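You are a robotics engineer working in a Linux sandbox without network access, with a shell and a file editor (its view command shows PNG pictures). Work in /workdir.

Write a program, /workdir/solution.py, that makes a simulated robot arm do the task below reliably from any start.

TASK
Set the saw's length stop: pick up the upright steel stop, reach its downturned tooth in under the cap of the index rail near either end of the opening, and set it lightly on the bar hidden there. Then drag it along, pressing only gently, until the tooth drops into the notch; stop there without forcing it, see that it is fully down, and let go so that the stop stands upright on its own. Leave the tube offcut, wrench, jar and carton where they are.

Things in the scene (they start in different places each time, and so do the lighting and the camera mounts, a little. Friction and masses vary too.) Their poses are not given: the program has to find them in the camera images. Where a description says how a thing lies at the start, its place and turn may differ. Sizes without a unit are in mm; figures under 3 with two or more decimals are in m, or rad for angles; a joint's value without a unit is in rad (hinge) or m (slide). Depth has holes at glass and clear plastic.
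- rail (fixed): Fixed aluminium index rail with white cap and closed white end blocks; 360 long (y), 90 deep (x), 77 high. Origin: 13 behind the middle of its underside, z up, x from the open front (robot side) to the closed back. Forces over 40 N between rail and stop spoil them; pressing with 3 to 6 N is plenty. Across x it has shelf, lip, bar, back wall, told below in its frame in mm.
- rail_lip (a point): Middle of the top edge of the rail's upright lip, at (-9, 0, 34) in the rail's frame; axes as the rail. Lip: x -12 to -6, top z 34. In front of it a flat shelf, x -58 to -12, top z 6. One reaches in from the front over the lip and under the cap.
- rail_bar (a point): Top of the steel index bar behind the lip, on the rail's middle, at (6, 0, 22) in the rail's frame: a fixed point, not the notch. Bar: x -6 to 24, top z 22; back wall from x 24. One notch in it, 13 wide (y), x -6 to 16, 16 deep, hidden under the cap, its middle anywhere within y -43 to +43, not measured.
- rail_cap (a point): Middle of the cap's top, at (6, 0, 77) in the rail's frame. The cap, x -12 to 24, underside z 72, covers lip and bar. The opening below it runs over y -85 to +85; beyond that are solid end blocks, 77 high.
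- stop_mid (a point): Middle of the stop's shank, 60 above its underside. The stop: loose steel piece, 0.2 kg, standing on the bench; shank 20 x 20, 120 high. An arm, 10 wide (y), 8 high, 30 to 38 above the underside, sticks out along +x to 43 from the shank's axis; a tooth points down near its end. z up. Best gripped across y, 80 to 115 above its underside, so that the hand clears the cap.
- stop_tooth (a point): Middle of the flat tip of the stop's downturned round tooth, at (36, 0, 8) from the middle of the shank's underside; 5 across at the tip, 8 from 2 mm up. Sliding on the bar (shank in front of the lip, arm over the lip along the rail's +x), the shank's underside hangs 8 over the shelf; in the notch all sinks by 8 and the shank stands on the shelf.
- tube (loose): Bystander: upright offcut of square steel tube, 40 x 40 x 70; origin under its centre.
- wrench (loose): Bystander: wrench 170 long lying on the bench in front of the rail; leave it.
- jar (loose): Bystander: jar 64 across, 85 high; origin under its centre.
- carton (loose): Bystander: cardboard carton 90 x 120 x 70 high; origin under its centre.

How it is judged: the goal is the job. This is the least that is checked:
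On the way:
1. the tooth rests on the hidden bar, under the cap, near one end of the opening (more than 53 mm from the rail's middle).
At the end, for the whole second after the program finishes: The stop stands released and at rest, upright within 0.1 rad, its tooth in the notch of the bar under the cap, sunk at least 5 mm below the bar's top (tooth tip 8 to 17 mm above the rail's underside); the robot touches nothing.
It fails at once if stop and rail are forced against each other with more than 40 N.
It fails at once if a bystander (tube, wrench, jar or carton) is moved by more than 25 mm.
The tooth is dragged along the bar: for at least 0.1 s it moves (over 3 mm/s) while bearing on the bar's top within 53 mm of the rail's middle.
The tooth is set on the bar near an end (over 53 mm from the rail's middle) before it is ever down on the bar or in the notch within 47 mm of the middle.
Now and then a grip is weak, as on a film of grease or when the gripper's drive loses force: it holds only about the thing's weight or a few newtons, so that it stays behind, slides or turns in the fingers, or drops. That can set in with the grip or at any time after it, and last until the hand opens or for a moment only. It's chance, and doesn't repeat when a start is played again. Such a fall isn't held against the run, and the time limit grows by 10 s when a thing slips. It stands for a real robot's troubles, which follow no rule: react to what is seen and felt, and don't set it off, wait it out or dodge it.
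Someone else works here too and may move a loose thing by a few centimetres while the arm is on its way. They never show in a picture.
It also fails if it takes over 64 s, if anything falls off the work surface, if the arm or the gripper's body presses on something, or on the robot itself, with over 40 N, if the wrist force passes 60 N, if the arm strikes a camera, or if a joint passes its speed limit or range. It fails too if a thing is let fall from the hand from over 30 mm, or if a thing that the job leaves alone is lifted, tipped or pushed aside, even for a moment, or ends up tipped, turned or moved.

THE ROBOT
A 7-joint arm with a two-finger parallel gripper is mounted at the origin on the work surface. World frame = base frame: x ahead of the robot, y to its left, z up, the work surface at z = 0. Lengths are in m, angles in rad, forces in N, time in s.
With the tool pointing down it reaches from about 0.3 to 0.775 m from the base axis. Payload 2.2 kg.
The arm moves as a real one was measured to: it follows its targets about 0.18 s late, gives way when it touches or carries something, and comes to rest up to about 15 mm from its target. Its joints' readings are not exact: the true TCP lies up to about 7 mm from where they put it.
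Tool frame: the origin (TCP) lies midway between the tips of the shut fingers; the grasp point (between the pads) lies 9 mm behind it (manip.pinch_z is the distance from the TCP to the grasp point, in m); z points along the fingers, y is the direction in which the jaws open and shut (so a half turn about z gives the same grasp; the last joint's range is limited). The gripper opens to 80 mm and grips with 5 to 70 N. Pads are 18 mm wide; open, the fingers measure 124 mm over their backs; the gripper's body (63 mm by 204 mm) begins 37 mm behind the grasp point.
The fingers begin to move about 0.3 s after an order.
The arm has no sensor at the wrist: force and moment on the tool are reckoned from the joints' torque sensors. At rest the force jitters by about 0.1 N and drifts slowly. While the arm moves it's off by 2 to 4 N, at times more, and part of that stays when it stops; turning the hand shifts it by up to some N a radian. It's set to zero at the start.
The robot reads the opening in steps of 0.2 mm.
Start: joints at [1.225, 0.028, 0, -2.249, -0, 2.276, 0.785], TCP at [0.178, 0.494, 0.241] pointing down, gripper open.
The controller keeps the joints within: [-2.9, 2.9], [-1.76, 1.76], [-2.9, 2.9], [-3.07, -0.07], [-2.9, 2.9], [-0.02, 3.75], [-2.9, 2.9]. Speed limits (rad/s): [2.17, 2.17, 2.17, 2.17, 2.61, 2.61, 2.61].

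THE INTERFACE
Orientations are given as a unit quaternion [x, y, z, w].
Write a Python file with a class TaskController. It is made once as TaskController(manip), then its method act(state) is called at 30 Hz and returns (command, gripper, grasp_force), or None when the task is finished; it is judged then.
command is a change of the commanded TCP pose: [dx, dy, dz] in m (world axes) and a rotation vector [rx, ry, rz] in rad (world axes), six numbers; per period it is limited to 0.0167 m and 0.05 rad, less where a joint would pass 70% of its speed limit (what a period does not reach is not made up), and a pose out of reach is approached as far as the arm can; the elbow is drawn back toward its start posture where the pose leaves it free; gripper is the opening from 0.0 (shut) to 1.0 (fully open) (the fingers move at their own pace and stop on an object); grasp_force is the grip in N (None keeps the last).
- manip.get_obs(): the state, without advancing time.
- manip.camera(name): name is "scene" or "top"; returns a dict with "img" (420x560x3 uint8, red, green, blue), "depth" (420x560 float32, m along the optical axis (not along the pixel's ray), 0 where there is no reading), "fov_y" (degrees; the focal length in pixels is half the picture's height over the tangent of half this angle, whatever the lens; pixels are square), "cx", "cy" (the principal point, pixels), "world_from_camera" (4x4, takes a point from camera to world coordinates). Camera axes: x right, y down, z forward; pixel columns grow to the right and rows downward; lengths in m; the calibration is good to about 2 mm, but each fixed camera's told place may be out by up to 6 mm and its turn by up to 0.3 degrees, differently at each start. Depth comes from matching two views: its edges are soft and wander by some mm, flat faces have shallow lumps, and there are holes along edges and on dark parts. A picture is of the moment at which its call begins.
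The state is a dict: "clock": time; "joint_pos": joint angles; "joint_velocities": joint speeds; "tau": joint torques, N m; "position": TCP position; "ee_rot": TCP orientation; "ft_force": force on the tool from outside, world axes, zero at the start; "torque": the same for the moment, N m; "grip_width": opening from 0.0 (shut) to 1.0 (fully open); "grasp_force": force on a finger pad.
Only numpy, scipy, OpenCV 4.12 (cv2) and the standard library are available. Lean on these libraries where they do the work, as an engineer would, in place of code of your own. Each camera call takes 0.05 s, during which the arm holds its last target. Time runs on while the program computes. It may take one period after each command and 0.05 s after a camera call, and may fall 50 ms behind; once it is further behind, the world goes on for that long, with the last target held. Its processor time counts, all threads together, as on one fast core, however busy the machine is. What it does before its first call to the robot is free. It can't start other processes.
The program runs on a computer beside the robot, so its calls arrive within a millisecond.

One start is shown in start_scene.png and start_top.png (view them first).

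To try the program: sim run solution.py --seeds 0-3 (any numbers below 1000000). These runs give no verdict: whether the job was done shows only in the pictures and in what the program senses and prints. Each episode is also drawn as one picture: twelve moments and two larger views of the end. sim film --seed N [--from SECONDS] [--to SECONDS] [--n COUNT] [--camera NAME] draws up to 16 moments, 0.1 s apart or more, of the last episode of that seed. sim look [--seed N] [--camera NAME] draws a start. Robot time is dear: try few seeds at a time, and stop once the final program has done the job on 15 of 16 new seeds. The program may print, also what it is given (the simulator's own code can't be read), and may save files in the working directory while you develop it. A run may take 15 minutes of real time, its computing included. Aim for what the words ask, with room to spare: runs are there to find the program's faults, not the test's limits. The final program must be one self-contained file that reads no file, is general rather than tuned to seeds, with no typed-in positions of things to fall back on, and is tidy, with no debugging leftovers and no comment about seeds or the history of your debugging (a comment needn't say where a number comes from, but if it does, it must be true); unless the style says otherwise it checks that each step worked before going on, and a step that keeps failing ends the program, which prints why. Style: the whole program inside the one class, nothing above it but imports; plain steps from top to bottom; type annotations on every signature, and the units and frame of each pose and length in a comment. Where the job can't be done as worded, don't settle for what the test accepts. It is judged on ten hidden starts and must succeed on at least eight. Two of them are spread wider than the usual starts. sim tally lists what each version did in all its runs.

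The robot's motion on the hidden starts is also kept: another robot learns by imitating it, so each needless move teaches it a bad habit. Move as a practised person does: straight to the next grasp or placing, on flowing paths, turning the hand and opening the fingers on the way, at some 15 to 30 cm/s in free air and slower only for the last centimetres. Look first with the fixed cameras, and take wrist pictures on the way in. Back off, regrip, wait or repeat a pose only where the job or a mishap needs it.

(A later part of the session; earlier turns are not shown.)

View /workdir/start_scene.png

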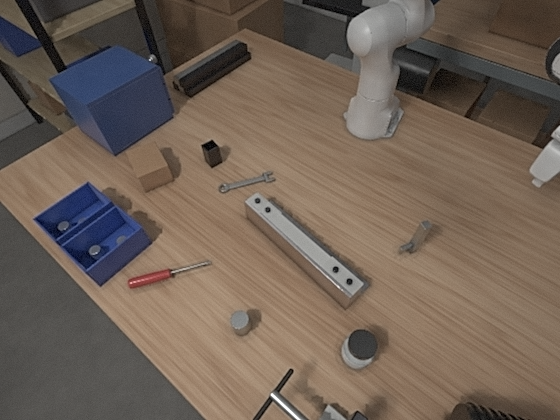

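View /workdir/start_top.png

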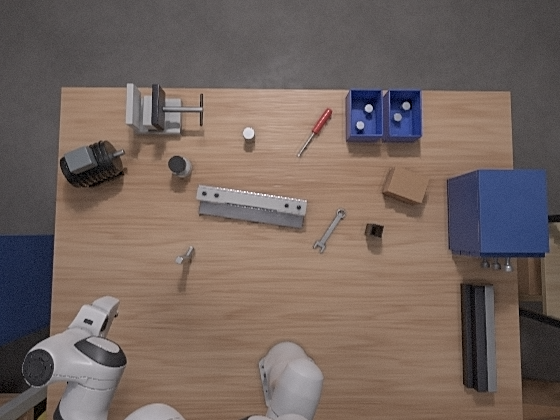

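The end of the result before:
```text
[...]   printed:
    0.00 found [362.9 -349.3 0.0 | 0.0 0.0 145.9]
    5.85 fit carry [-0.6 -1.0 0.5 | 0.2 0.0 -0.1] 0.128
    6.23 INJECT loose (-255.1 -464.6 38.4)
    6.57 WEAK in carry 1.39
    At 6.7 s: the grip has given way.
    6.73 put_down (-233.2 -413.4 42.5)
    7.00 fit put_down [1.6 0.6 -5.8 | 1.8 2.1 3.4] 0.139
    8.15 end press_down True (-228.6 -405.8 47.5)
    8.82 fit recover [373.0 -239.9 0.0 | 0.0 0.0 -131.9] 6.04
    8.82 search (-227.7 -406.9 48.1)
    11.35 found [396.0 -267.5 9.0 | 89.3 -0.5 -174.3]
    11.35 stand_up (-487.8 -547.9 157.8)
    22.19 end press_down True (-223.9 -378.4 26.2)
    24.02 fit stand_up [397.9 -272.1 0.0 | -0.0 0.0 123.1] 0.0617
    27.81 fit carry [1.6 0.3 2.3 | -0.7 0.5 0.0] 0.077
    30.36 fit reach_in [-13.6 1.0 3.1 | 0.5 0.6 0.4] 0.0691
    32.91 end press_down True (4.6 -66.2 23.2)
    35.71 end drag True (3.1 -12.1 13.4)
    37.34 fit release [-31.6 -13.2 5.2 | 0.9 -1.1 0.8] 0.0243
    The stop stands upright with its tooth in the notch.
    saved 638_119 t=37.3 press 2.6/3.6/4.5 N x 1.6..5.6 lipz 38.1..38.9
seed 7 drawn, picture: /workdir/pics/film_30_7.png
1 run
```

```bash
cd /workdir; python3 dev/pl.py 552_85 9.5 14.5; sim film --seed 9 --from 10.9 --to 14 --n 16
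```

View /workdir/pics/a.png

```text
picture: /workdir/pics/part_0_9.png
```

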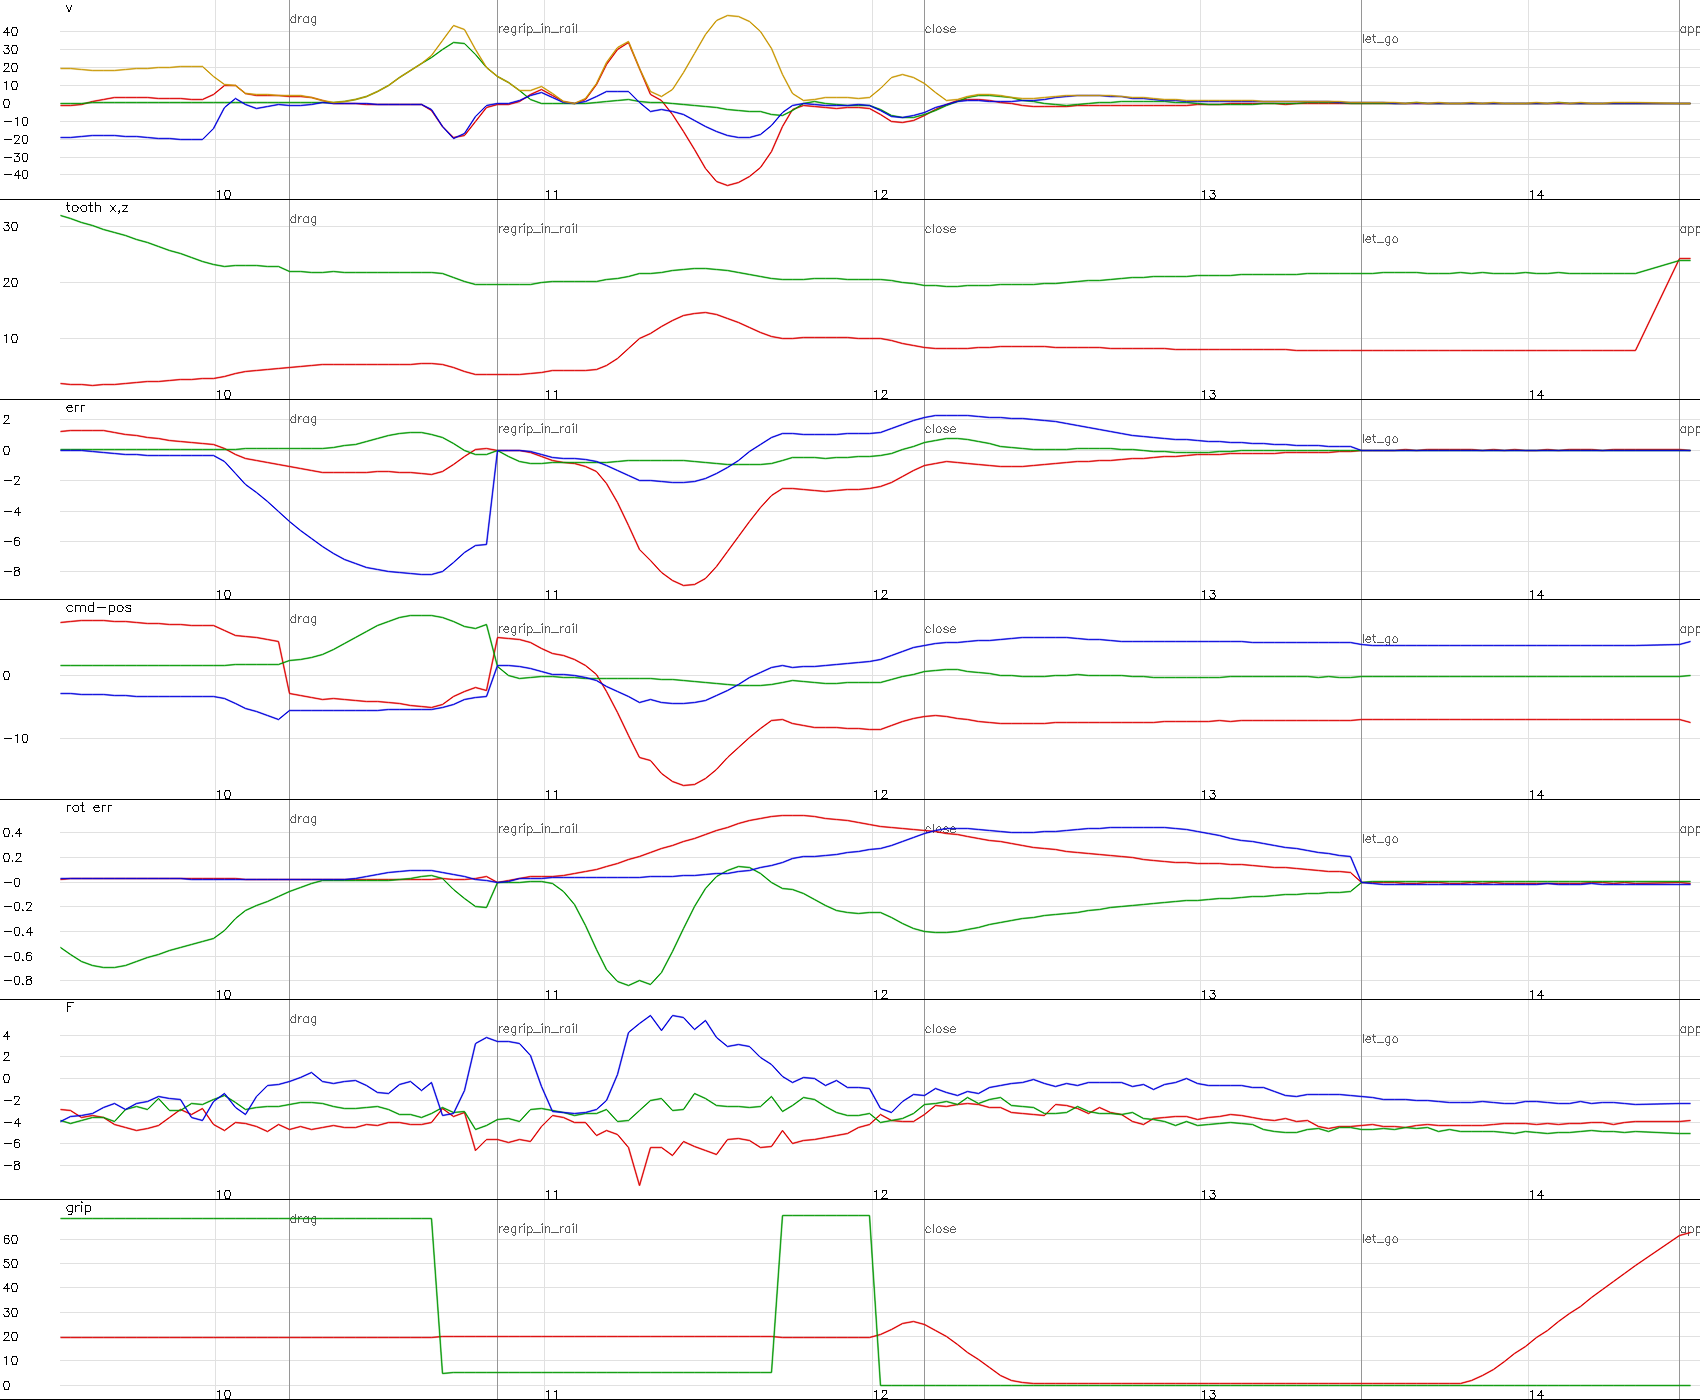

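```bash
cd /workdir; PYTHONPATH=dev python3 - <<'E'
from ed import Ed; e=Ed()
e.between("    def find_notch","        outward =",'''    def find_notch(self) -> Steps:
        """Sets the tooth on the bar and drags it to the notch; a miss is tried again nearer the lip."""
        if self.stop_pose()[2, 2] < np.cos(0.05):  # after a mishap: raise it off the bar and right it
            self.move(self.hand_for(self.stop_at([self.TRACK_X, self.tooth()[1], self.BAR_Z + 0.009])), 0.03)
            yield from self.finish(0.1)
        if not (yield from self.press_down(self.tooth()[2] - self.BAR_Z + (0.004 if self.bar_known else 0.009))):
            raise self.Mishap("the tooth does not bear on the bar")
        self.learn_tooth([*self.tooth()[:2], self.BAR_Z])
''')
e.rep("(0.004 if self.bar_known else 0.009)","0.005")
e.rep('''        raise self.Mishap("the notch was not found")''','''        self.mends_left = 0
        raise self.Mishap("the notch was not found")''')
e.between("        while (way :=","    def release",'''        self.move(self.shifted(self.goal, (self.NOTCH_Y + 0.004 - end * start) * ahead), 0.025, ramp=0.2)
        if not (yield from self.until(lambda: sunk() > 0.003 or caught(0.006), self.time_left() + 0.3)):
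            return False
        # A stop that slips in the fingers lets the hand sink too: only the notch has a wall just ahead.
        self.halt()
        self.move(self.shifted(self.goal, -0.005 * self.UP), 0.03, ramp=0.1)
        self.move(self.shifted(self.goal, 0.012 * ahead), 0.012, ramp=0.05)
        if not (yield from self.until(lambda: caught(0.003), self.time_left() + 0.2)):
            raise self.Mishap("the stop has given way in the fingers")
        self.halt()
        self.move(self.shifted(self.goal, -0.005 * ahead), 0.05, ramp=0.1)
        if not (yield from self.until(lambda: sunk() > self.BAR_Z - self.SEATED_Z - 0.001, 0.6)):
            print(f"The notch holds the tooth, but the hand sank only {sunk() * 1000:.0f} mm.")
        return True

''')
e.rep("        self.regripped_in_rail = False\n","        self.mends_left = 0  # how often a slip may still be mended without taking the stop out of the rail\n")
e.rep("        self.held[:3, 3] = (np.linalg.inv(self.hand()) @ stop)[:3, 3]\n","        self.held[:3, 3] = (np.linalg.inv(self.hand()) @ stop)[:3, 3]\n        self.mends_left = 2\n")
e.rep('''and not self.regripped_in_rail:
            yield from self.regrip_in_rail()''','''and self.mends_left:
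            yield from self.mend_in_rail()''')
e.between("    def regrip_in_rail","    def put_down",'''    def mend_in_rail(self) -> Steps:
        """Grips anew if the grip is still weak; on the bar the stop can't stand alone, so the palm steadies it."""
        self.mends_left -= 1
        self.soften(self.UP)
        self.move(self.shifted(self.goal, (self.BAR_Z - 0.03 - self.tooth()[2]) * self.UP), 0.025, ramp=0.15)
        yield from self.finish(0.3)
        if self.tooth()[2] < self.BAR_Z - 0.01:  # the fingers have slid down until the palm met the shank
            self.opening = 0.4
            yield from self.until(lambda: self.state["grip_width"] * 0.08 > 0.0215, 1.0)
            self.opening = 0.0
            yield from self.wait(0.4)
            yield from self.close()
        self.watch_grip = self.weak_periods == 0
        self.relax()
        # Under load it has swung in the fingers until its toe met the lip.
        self.held = np.linalg.inv(self.hand()) @ self.stop_at([0.012, self.tooth()[1], self.BAR_Z], 0.09)

''')
e.between("    def press_down","    def mean_force",'''    def press_down(self, travel: float) -> Steps:
        """Lowers the hand by up to `travel` (m) until the stop bears on something with a few N; True if it does."""
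        heights = [self.state["position"][2]]  # m, one per period

        def stalled() -> bool:
            started = heights[0] - heights[-1] > 0.002 or self.error[2] < -0.014
            return started and heights[-6:][0] - heights[-1] < 0.0007

        self.soften(self.UP)
        self.move(self.shifted(self.goal, -(max(travel, 0) + 0.02) * self.UP), 0.02, ramp=0.15)
        while not stalled() and heights[0] - heights[-1] < travel:
            yield from self.wait(0.01)
            heights.append(self.state["position"][2])
        self.halt()
        return stalled()

''')
e.rep("self.LIP_Z + 0.001","self.LIP_Z + 0.003")
e.rep('''        yield from self.wait(0.25)
        seen''','''        yield from self.wait(0.4)
        seen''')
e.rep('''[0.008, 0.008, 0, 0, 0, 0.15], ceiling)
        return seen if misfit < 0.4''','''[0.008, 0.008, 0, 0, 0, 0.15], ceiling)
        return seen if misfit < 0.3''')
e.save()
E
sed -i 's/regrip_in_rail/mend_in_rail/g' dev/logged.py
(sim run dev/f_weakdrag.py --seeds 9; sim run dev/f_greasedrag.py --seeds 5; sim run dev/f_behind.py --seeds 3; sim run dev/f_dropin.py --seeds 8) | grep -v -e 'fit approach' -e '^1 run'
```

```text
seed 9: ran (20.2 s, 0.7 s of it while the program computed)
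  peaks (forces smoothed over 0.04 s; joint_speed as a share of its limit): {'wrist_N': 16.37, 'joint_speed': 0.55}; upsets: ['stop was moved 22 mm at 3.4 s']
  printed:
    0.00 found [401.9 -258.5 0.0 | 0.0 0.0 71.2]
    5.93 fit carry [-0.2 1.6 3.8 | -0.7 -0.8 -1.6] 0.0878
    7.68 fit reach_in [-12.8 3.2 0.9 | 0.8 -0.0 2.4] 0.0775
    10.17 end press_down True (4.6 -66.2 22.9)
    10.60 INJECT weak (5.4 -63.0 21.9)
    10.63 WEAK in drag 4.94
    At 10.8 s: the grip has given way.
    10.80 mend_in_rail (3.3 -56.3 19.7)
    At 14.5 s: the grip is not good (0 mm, 3 N).
    15.37 fit recover [505.8 34.6 6.0 | 0.0 0.0 5.4] inf
    15.37 search (8.8 -59.4 5.5)
    18.23 found [405.6 21.3 10.1 | -88.8 1.2 -86.2]
    18.23 stand_up (-205.6 230.2 155.1)
    Giving up: the stop has fallen where the hand cannot take it.
    saved 552_85 t=18.2 press 2.6/3.2/3.7 N x 3.4..5.4 lipz 38.4..39.0
seed 9 drawn, picture: /workdir/pics/film_31_9.png
seed 5: ran (21.91 s, 0.09 s of it while the program computed)
  peaks (forces smoothed over 0.04 s; joint_speed as a share of its limit): {'wrist_N': 14.26, 'joint_speed': 0.37}
  printed:
    0.00 found [478.7 230.2 0.0 | 0.0 0.0 73.9]
    3.92 fit carry [0.8 1.2 0.2 | -0.1 0.9 1.0] 0.0599
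    5.47 fit reach_in [-3.3 0.6 3.5 | 1.0 -0.4 1.3] 0.0397
    7.99 end press_down True (4.5 66.7 22.5)
    8.19 INJECT weak (5.1 66.5 21.8)
    At 9.9 s: the stop has given way in the fingers.
    9.86 mend_in_rail (4.2 42.2 16.6)
    13.99 end press_down True (2.9 42.6 22.1)
    The notch holds the tooth, but the hand sank only 4 mm.
    18.93 end drag True (0.4 -50.6 18.0)
    20.56 fit release [-37.4 -37.5 3.0 | 1.5 0.3 -1.5] 0.104
    The stop stands upright with its tooth in the notch.
    saved 587_-15 t=20.6 press 1.6/4.8/9.6 N x -1.2..12.3 lipz 39.7..40.1
seed 5 drawn, picture: /workdir/pics/film_32_5.png
seed 3: ran (24.82 s, 0.09 s of it while the program computed)
  peaks (forces smoothed over 0.04 s; joint_speed as a share of its limit): {'wrist_N': 14.25, 'joint_speed': 0.31}; upsets: ['stop was moved 25 mm at 0.8 s']
  printed:
    0.00 found [364.7 335.8 0.0 | 0.0 0.0 86.5]
    2.89 INJECT loose (-289.3 347.6 7.9)
    3.39 fit carry [-1.7 -1.0 -8.9 | 0.7 -0.8 -1.0] 0.661
    3.39 fit carry [-2.0 1.0 -16.0 | -2.9 -3.6 0.8] 0.209
    At 3.4 s: the stop stayed behind.
    3.39 put_down (-286.3 352.6 28.9)
    3.88 fit put_down [-4.0 -4.8 -6.1 | 0.4 0.0 -1.1] 0.452
    3.88 fit put_down [-3.2 1.6 -16.0 | 2.8 -1.0 -0.4] 0.101
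    5.59 end press_down False (-287.3 351.8 3.4)
    6.26 fit recover [351.2 359.1 0.0 | 0.0 0.0 88.0] 0.0532
    7.91 fit carry [0.9 0.4 3.5 | -0.2 0.4 0.8] 0.18
    7.91 fit carry [0.6 0.5 0.9 | -3.6 1.4 1.6] 0.134
    9.69 fit reach_in [-4.1 1.7 1.5 | 0.1 -0.7 0.3] 0.0535
    12.21 end press_down True (4.5 66.3 22.4)
    At 13.8 s: the stop has given way in the fingers.
    13.78 mend_in_rail (3.8 49.5 18.7)
    17.01 end press_down True (3.6 50.1 22.6)
    The notch holds the tooth, but the hand sank only 6 mm.
    21.84 end drag True (0.3 -40.4 16.3)
    23.48 fit release [-33.2 -34.2 6.5 | 1.2 2.0 -1.5] 0.101
    The stop stands upright with its tooth in the notch.
    saved 653_54 t=23.5 press 1.6/4.5/9.7 N x -1.5..12.2 lipz 38.4..38.8
seed 3 drawn, picture: /workdir/pics/film_33_3.png
seed 8: ran (21.54 s, 0.07 s of it while the program computed)
  peaks (forces smoothed over 0.04 s; joint_speed as a share of its limit): {'wrist_N': 5.48, 'joint_speed': 0.47}; upsets: ['stop was moved 16 mm at 1.2 s']
  printed:
    0.00 found [324.7 354.1 0.0 | 0.0 0.0 72.3]
    3.62 fit carry [0.6 0.4 0.7 | 0.0 0.2 0.7] 0.0605
    5.24 fit reach_in [-3.7 -1.3 -1.2 | -0.5 -0.3 -1.2] 0.0704
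    5.33 INJECT loose (-55.5 67.5 39.0)
    5.66 WEAK in reach_in 1.22
    At 5.8 s: the grip has given way.
    5.83 put_down (-28.2 68.2 41.6)
    6.26 fit put_down [-7.6 -0.7 -2.7 | -0.2 -1.0 1.9] 0.284
    6.26 fit put_down [-18.9 -3.7 3.1 | 0.7 10.7 3.8] 0.227
    9.44 end press_down False (-37.4 73.8 10.8)
    10.11 fit recover [541.7 162.0 0.0 | 0.0 0.0 -17.5] 0.19
    12.66 fit carry [-0.8 0.4 0.3 | 0.1 -1.4 -0.1] 0.0592
    13.61 fit reach_in [-3.9 0.1 -0.0 | -0.0 -0.9 2.7] 0.0963
    16.16 end press_down True (4.4 66.1 21.7)
    18.56 end drag True (0.4 23.4 14.6)
    20.19 fit release [-35.1 27.0 4.3 | 1.2 0.7 4.5] 0.103
    The stop stands upright with its tooth in the notch.
    saved 625_102 t=20.2 press 0.2/4.8/5.5 N x -1.8..6.8 lipz 39.8..40.1
seed 8 drawn, picture: /workdir/pics/film_34_8.png
```

```bash
cd /workdir; python3 dev/pl.py 653_54 11 23; cp pics/a.png pics/b.png; python3 dev/pl.py 552_85 10 15;  sim film --seed 9 --from 11 --to 14 --n 16
```

View /workdir/pics/a.png

View /workdir/pics/b.png

```text
picture: /workdir/pics/part_1_9.png
```

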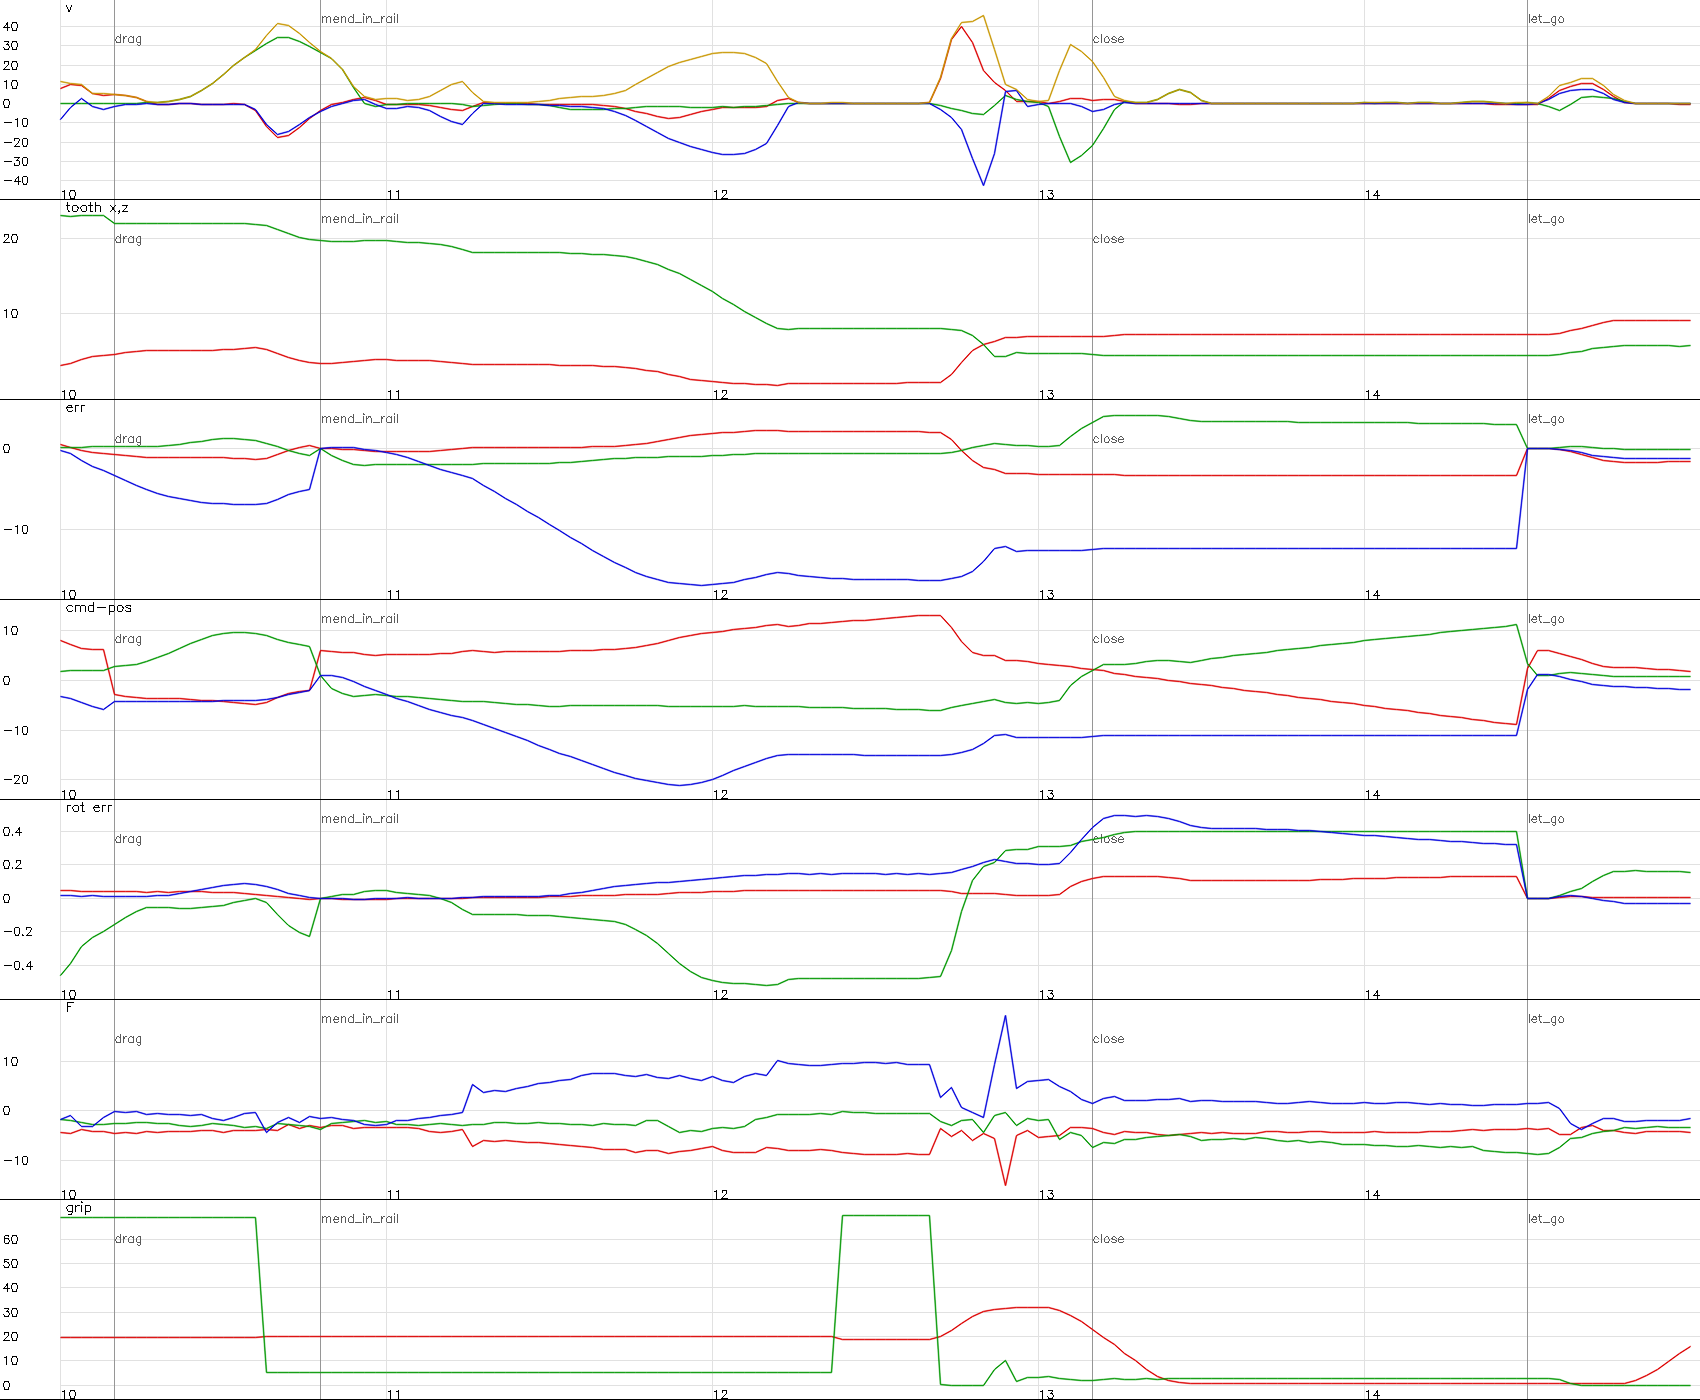

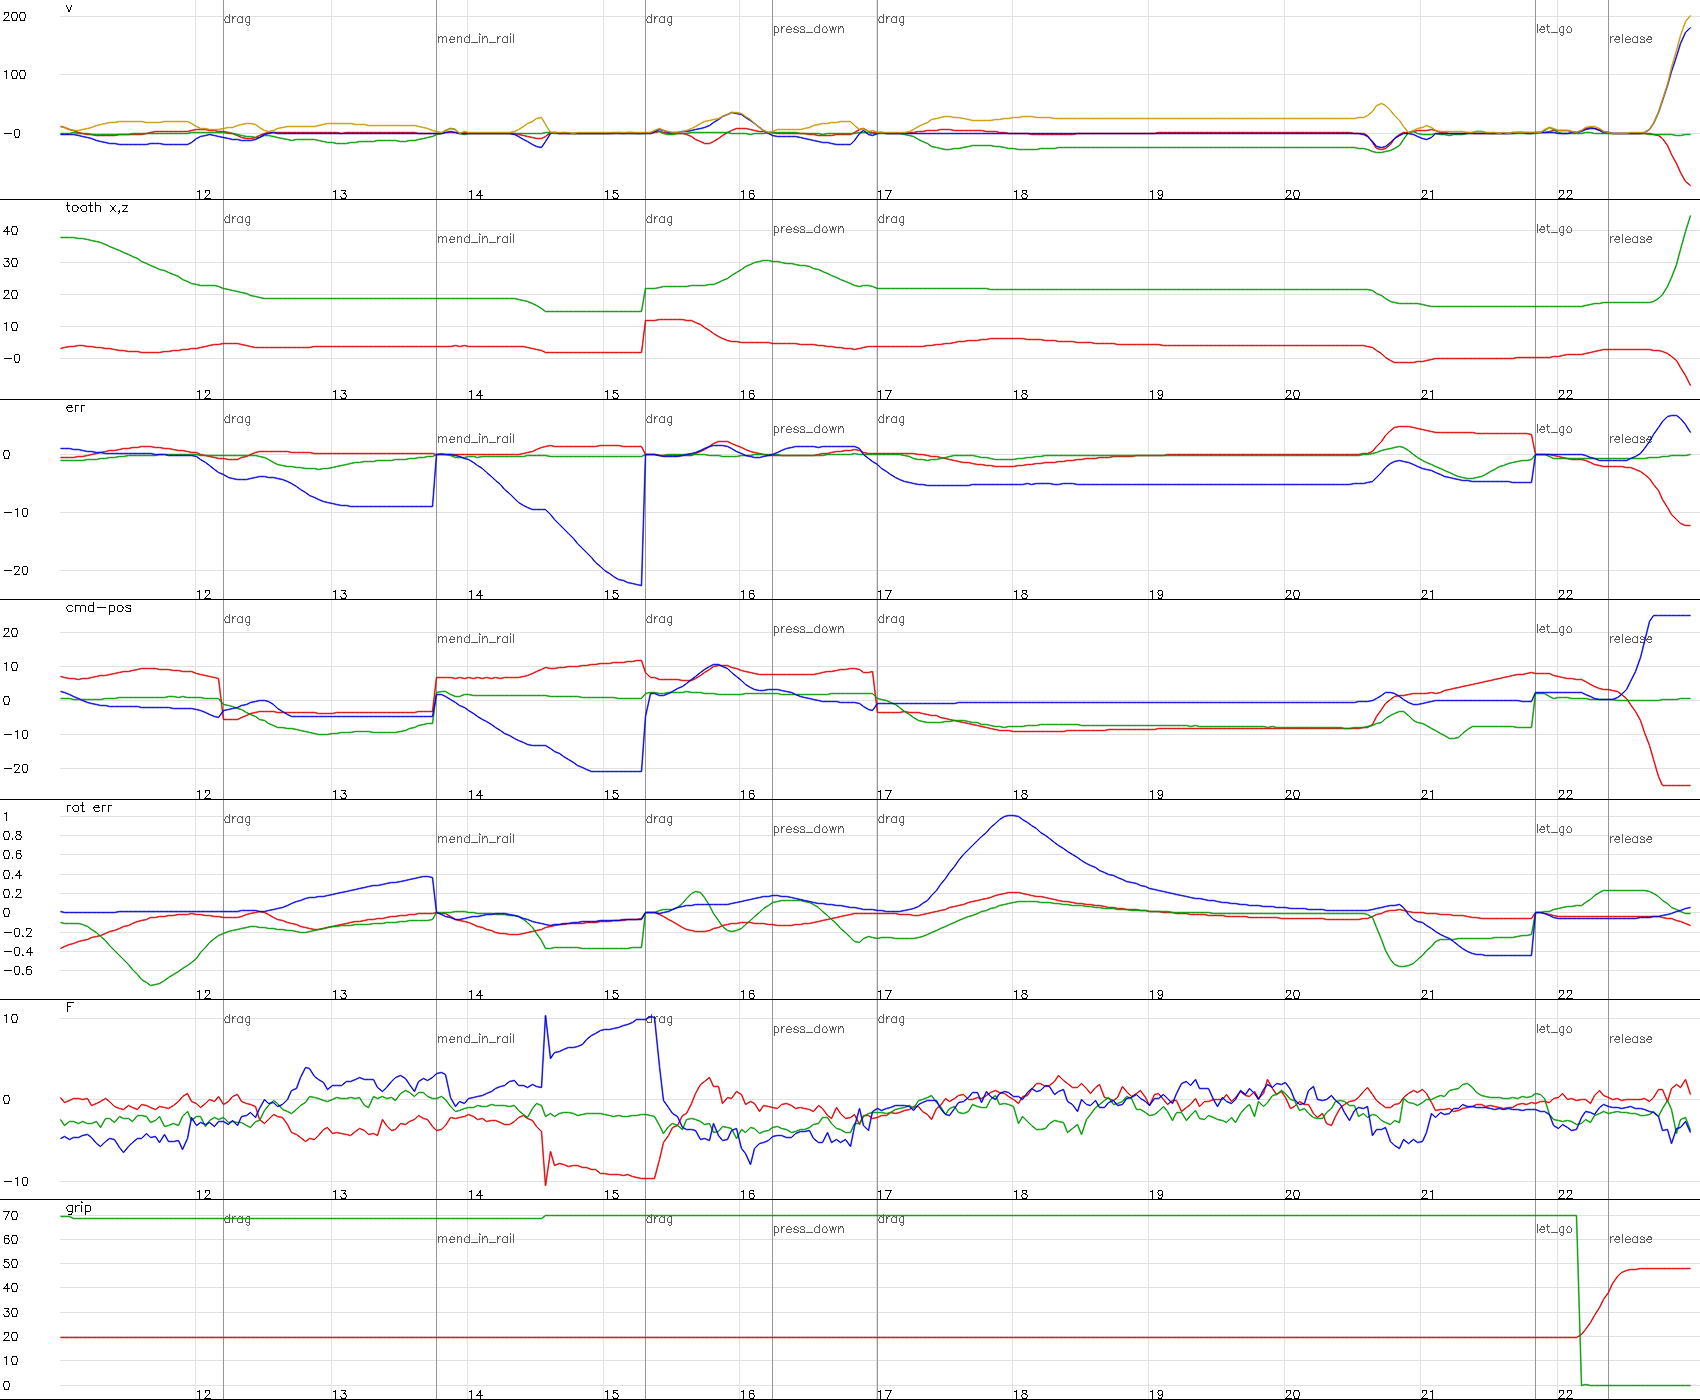

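```bash
cd /workdir; cat > dev/off4.py <<'E'
from replay import *
d,m,c=open_run(f'data/run_{sys.argv[1]}.pkl'); m.i=0; V=c.survey(); s=c.find_stop(V); c.map_clutter(V,s)
i=[n[3] for n in d['notes'] if n[1]=='found'][1]; m.i=i-1; V=[c.look(n) for n in c.cameras]
f=c.fit_stop
def g(*a):
    r=f(*a); print(fmt(a[1][0]),'->',fmt(r[0]),fmt(r[1])); return r
c.fit_stop=g; s=c.find_stop(V); grid([draw(c,v,[s],h=45,k=7) for v in V],2,'pics/b.png')
E
python3 dev/off4.py 552_85
```

View /workdir/pics/b.png

```text
[106.7 -603.2 10.0 | 90.0 0.0 -84.3] -> [122.6 -596.5 22.5 | 86.3 0.5 -92.5] 0.301
[106.7 -603.2 10.0 | 5.7 -90.0 0.0] -> [121.3 -599.5 22.1 | 40.7 -85.0 -36.8] 0.248
[106.7 -603.2 10.0 | -90.0 0.0 95.7] -> [112.8 -603.9 23.7 | -83.8 -0.6 93.9] 0.295
[-6.7 -614.5 10.0 | 90.0 0.0 95.7] -> [12.2 -617.9 23.2 | 89.1 -0.6 100.9] 0.254
[-6.7 -614.5 10.0 | -174.3 -90.0 0.0] -> [3.6 -605.9 22.8 | -31.6 -87.2 -143.1] 0.242
[-6.7 -614.5 10.0 | -90.0 0.0 -84.3] -> [5.4 -602.4 21.5 | -88.2 0.6 -82.4] 0.263
[220.1 -611.6 10.0 | 90.0 0.0 -92.0] -> [206.7 -596.5 25.4 | 84.8 0.4 -92.1] 0.276
[220.1 -611.6 10.0 | -2.0 -90.0 0.0] -> [228.3 -598.6 23.8 | 27.5 -84.9 -30.0] 0.252
[220.1 -611.6 10.0 | -90.0 0.0 88.0] -> [228.8 -606.6 22.3 | -83.0 -1.1 93.2] 0.279
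[106.2 -607.6 10.0 | 90.0 0.0 88.0] -> [112.7 -623.3 24.2 | 89.1 -0.4 104.8] 0.279
[106.2 -607.6 10.0 | 178.0 -90.0 0.0] -> [112.3 -606.0 24.1 | -47.4 -87.4 -126.6] 0.257
[106.2 -607.6 10.0 | -90.0 0.0 -92.0] -> [108.7 -614.3 31.9 | -87.7 -1.5 -86.7] 0.287
[518.0 59.1 10.0 | 90.0 0.0 -63.4] -> [522.7 51.2 6.3 | 90.4 0.4 -60.5] 0.511
[518.0 59.1 10.0 | 26.6 -90.0 0.0] -> [525.0 50.4 8.9 | 120.6 -87.8 -89.1] 0.674
[518.0 59.1 10.0 | -90.0 0.0 116.6] -> [530.9 39.0 8.4 | -89.8 0.5 99.6] 0.377
[416.1 8.1 10.0 | 90.0 0.0 116.6] -> [403.7 20.9 10.9 | 88.9 0.4 93.9] 0.253
[416.1 8.1 10.0 | -153.4 -90.0 0.0] -> [419.5 20.9 9.9 | -65.5 -88.2 -110.1] 0.421
[416.1 8.1 10.0 | -90.0 0.0 -63.4] -> [416.4 21.8 10.5 | -89.2 1.0 -86.0] 0.236
/workdir/solution.py:746: UserWarning: Gimbal lock detected. Setting third angle to zero since it is not possible to uniquely determine all angles.
  fits.append(self.fit_stop(views, [guess], [0.012, 0.012, 0.002, 0.02, 0.02, 0.2], 0.14))
```

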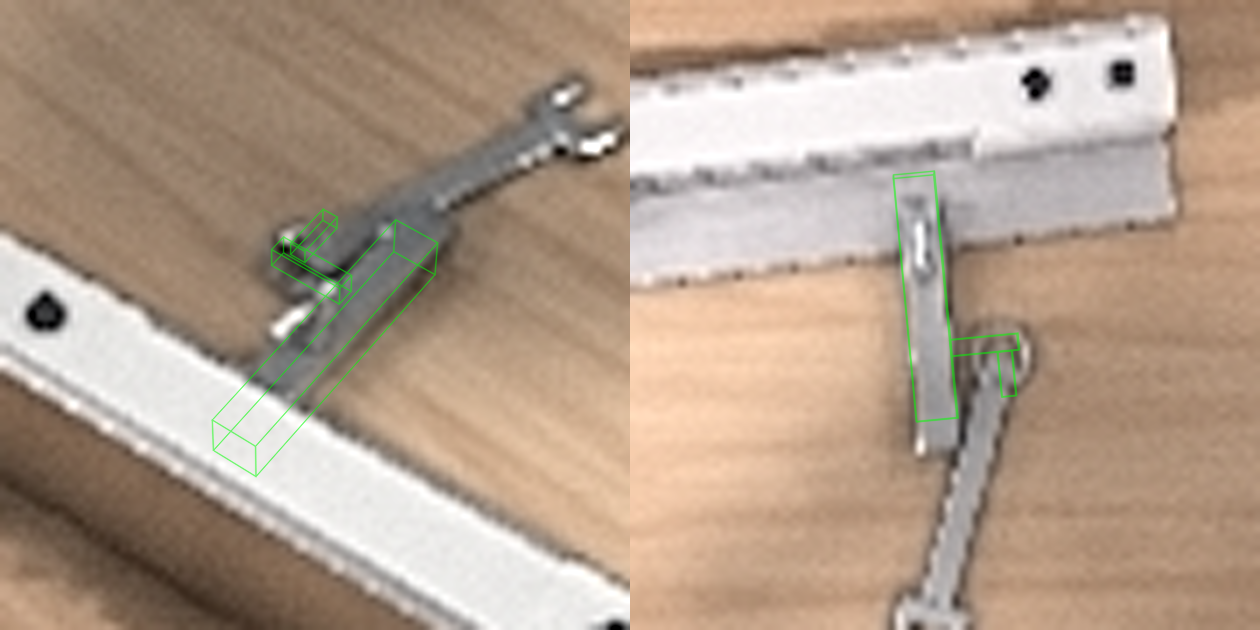

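```bash
cd /workdir; PYTHONPATH=dev python3 - <<'E'
from ed import Ed; e=Ed()
e.rep("GRIP_HEIGHT = 0.093","GRIP_HEIGHT = 0.095")
e.rep("        self.mends_left = 0  # how often a slip may still be mended without taking the stop out of the rail\n","        self.loose = False  # whether the stop has slipped in the rail and is dragged on in spite of it\n")
e.rep("        self.mends_left = 2\n","        self.loose = False\n")
e.between("    def find_notch","    def release",'''    def find_notch(self) -> Steps:
        """Sets the tooth on the bar and drags it to the notch; a miss is tried again nearer the lip."""
        if not self.loose and self.stop_pose()[2, 2] < np.cos(0.08):  # it was picked up leaning in the rail
            self.move(self.hand_for(self.stop_at([self.TRACK_X, self.tooth()[1], self.BAR_Z + 0.009])), 0.03)
            yield from self.finish(0.1)
        bearing = yield from self.press_down(max(self.tooth()[2] - self.BAR_Z, 0.005) + 0.004)
        if not bearing and not self.loose:
            raise self.Mishap("the tooth does not bear on the bar")
        self.learn_tooth([*self.tooth()[:2], self.BAR_Z])
        outward = self.goal[:3, 3] * [1, 1, 0] / np.linalg.norm(self.goal[:2, 3])
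        taken = np.zeros(3)
        for end in (-self.side, self.side):
            # Drawing the arm in reverses the friction in its joints, which would hold it out and press it down.
            slack = (0.002 * self.UP - 0.012 * outward) * np.clip(-10 * end * self.rail[:3, 1] @ outward, 0, 1)  # m
            self.trim[:3] += slack - taken
            self.correction[:3] += slack - taken
            taken = slack
            if (yield from self.drag(end)):
                return
            self.move(self.shifted(self.goal, -0.005 * self.rail[:3, 0]), 0.02)
        self.loose = True
        raise self.Mishap("the notch was not found")

    def drag(self, end: float) -> Steps:
        """Drags toward the end with y of the sign `end` (rail frame); True once the notch holds the tooth."""
        ahead = end * self.rail[:3, 1]
        start, level = self.tooth()[1:]  # m, rail frame
        width = self.width()

        def sunk() -> float:
            return level - self.tooth()[2]

        def caught(lag: float) -> bool:
            """The hand falls behind by `lag` (m), or the shank pries weak fingers apart."""
            under_way = abs(self.tooth()[1] - start) > 0.005
            held_back = self.error[:3] @ ahead > (lag if under_way else 0.009) or self.width() > width + 0.0015
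            return held_back and abs(self.tooth()[1]) < self.NOTCH_Y + 0.004

        while (way := self.NOTCH_Y + 0.006 - end * self.tooth(self.goal)[1]) > 0.001:
            self.move(self.shifted(self.goal, way * ahead), 0.018 if self.loose else 0.025, ramp=0.2)
            if not (yield from self.until(lambda: sunk() > 0.003 or caught(0.005), self.time_left() + 0.3)):
                break
            # A stop that slips in the fingers lets the hand sink too: only the notch has a wall just ahead.
            self.halt()
            self.move(self.shifted(self.goal, -0.005 * self.UP), 0.03, ramp=0.1)
            self.move(self.shifted(self.goal, (0.018 if self.loose else 0.012) * ahead), 0.012, ramp=0.05)
            if (yield from self.until(lambda: caught(0.003), self.time_left() + 0.2)):
                self.halt()
                self.move(self.shifted(self.goal, -(0.005 + 4 * max(self.width() - width, 0)) * ahead), 0.05, ramp=0.1)
                full = self.BAR_Z - self.SEATED_Z - 0.001  # m
                if not (yield from self.until(lambda: sunk() > full and self.width() < width + 0.0006, 0.6)):
                    print(f"The notch holds the tooth, but the hand sank only {sunk() * 1000:.0f} mm.")
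                return True
            if not self.loose:
                raise self.Mishap("the stop has given way in the fingers")
            self.move(self.shifted(self.goal, 0.005 * self.UP), 0.03, ramp=0.1)
            level = self.tooth()[2]
        return False

''')
e.rep("        seated = self.stop_at([*self.tooth()[:2], self.SEATED_Z])\n","        seated = self.standing(self.stop_pose())\n")
e.between("        leaning = self.stop_at([*self.in_rail_frame","        stop, misfit = self.fit_stop","        leaning = seated @ self.pose([-0.01, 0, 0], [0, -self.LEAN, 0]) @ self.pose([0.01, 0, 0])\n")
e.rep('''        self.holding &= self.state["grip_width"] * 0.08 > 0.015
        if self.holding and self.in_rail() and self.mends_left:
            yield from self.mend_in_rail()''','''        self.holding &= self.width() > 0.015
        if self.holding and self.in_rail() and not self.loose:
            yield from self.brace()''')
e.rep("Ends with a fresh grip on the stop in the rail, or with open fingers;","Ends ready to drag on, or with open fingers and the stop on its feet;")
e.between("    def mend_in_rail","    def put_down",'''    def brace(self) -> Steps:
        """Readies a stop that slips on the bar, where it would topple if let go, for being dragged on.

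        It swings in the fingers until its toe meets the lip, which puts the tooth at the notch's far edge.
        Turning it about the tooth shortens that reach, and tipping the hand takes back part of the swing.
        """
        self.loose = True
        turned = self.stop_at([self.TRACK_X, self.tooth()[1], self.tooth()[2] + 0.008], 0.0, 0.3 * self.side)
        pivot = self.GRIP_HEIGHT * self.UP  # m, stop frame
        self.move(self.hand_for(turned @ self.pose(pivot, [0, 0.06, 0]) @ self.pose(-pivot)), 0.025)
        yield from self.finish(0.1)

''')
e.rep('''lean: float = 0.0) -> np.ndarray:
        """The stop's pose, square to the rail and leaning back by `lean`, with its tip at `tooth` (m, rail frame)."""
        return self.rail @ self.pose(tooth, [0, -lean, 0]) @ self.pose(-self.TOOTH)''','''lean: float = 0.0, turn: float = 0.0) -> np.ndarray:
        """The stop's pose with its tip at `tooth` (m, rail frame), leaning back or turned from square (rad)."""
        return self.rail @ self.pose(tooth, [0, -lean, turn]) @ self.pose(-self.TOOTH)''')
e.rep('''        width = self.state["grip_width"] * 0.08  # m
        if not firm or abs(width - 0.02) > 0.0018:
            raise self.Mishap(f"the grip is not good ({width * 1000:.0f} mm''','''        if not firm or abs(self.width() - 0.02) > 0.0018:
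            raise self.Mishap(f"the grip is not good ({self.width() * 1000:.0f} mm''')
e.rep('''            if self.watch_grip and (self.weak_periods > 5 or self.state["grip_width"] * 0.08 < 0.015):''','''            if self.watch_grip and self.weak_periods > 5:''')
e.rep('''    def stop_pose(self)''','''    def width(self) -> float:
        """The gap between the pads (m)."""
        return 0.08 * self.state["grip_width"]

    def stop_pose(self)''')
e.rep('''            camera["background"] = np.maximum(cv2.dilate(view["height"], np.ones((2, 2))), 0.002)''','''            camera["background"] = np.where(view["height"] < -0.5, cv2.dilate(view["height"], np.ones((9, 9))),
                                            cv2.dilate(view["height"], np.ones((2, 2)))).clip(0.002)''')
e.rep("& (points[:, 0] > 0)]","& (points[:, 0] > 0.1)]")
e.between("        middle = np.append(points[:, :2].mean(0), 0.01)","    def track_stop",'''        middle = np.append(np.median(points[:, :2], axis=0), 0.012)
        guesses = [self.pose(middle, heading * self.UP) @ self.pose([0, 0, 0], [0, np.pi / 2, 0]) @ self.pose([0, 0, -along], roll * self.UP)
                   for heading, along, roll in product(np.arange(20) * np.pi / 10, (0.04, 0.06), (np.pi / 2, np.pi, -np.pi / 2))]
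        return self.fit_stop(views, guesses, [0.015, 0.015, 0.003, 0.05, 0.05, 0.2], 0.14, starts=12)

''')
e.rep('''                 ceiling: float) -> tuple[np.ndarray, float]:
        """Fits the stop's shape to the depth, from the best of the poses `guesses`, then''','''                 ceiling: float, starts: int = 1) -> tuple[np.ndarray, float]:
        """Fits the stop's shape to the depth, from the `starts` best of the poses `guesses`, then''')
e.between("        guess = min(guesses, key","        present, absent",'''
        def residuals(x: np.ndarray, guess: np.ndarray) -> np.ndarray:
            return np.concatenate([mismatch(self.moved(guess, x @ axes)), 2 * x])

        def slopes(x: np.ndarray, guess: np.ndarray) -> np.ndarray:
            here = residuals(x, guess)
            return np.column_stack([(residuals(x + nudge, guess) - here) / nudge.sum() for nudge in nudges])

        fits = [(least_squares(residuals, np.zeros(len(axes)), slopes, max_nfev=7, ftol=1e-3, args=(guess,)), guess)
                for guess in sorted(guesses, key=lambda pose: np.square(mismatch(pose)).sum())[:starts]]
        fit, guess = min(fits, key=lambda pair: pair[0].cost)
        stop = self.moved(guess, fit.x @ axes)
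''')
e.rep("0.088 * self.UP) + 0.003 * self.UP","0.088 * self.UP) + 0.005 * self.UP")
e.save()
e=Ed('dev/logged.py'); e.rep("def fit_stop(s,views,guesses,spread,ceiling):","def fit_stop(s,*a,**k):"); e.rep("super().fit_stop(views,guesses,spread,ceiling)","super().fit_stop(*a,**k)"); e.s=e.s.replace('mend_in_rail','brace'); e.save()
e=Ed('dev/off4.py'); e.rep("def g(*a):","def g(*a,**k):"); e.rep("f(*a);","f(*a,**k);"); e.save()
E
python3 dev/off4.py 638_119 2>/dev/null; cp pics/b.png pics/a.png; time python3 dev/off4.py 552_85 2>/dev/null; python3 -c "
import cv2,numpy as np; cv2.imwrite('pics/b.png',np.vstack([cv2.imread('pics/a.png'),cv2.imread('pics/b.png')]))"
```

View /workdir/pics/b.png

```text
[346.3 -209.6 12.0 | 90.0 0.0 90.0] -> [397.4 -266.5 8.8 | 88.5 -3.9 -173.1] 0.0771
[421.4 27.3 12.0 | 90.0 0.0 90.0] -> [520.8 28.6 14.8 | -165.7 -87.0 169.3] 0.0916

real	0m0.689s
user	0m0.647s
sys	0m0.041s
```

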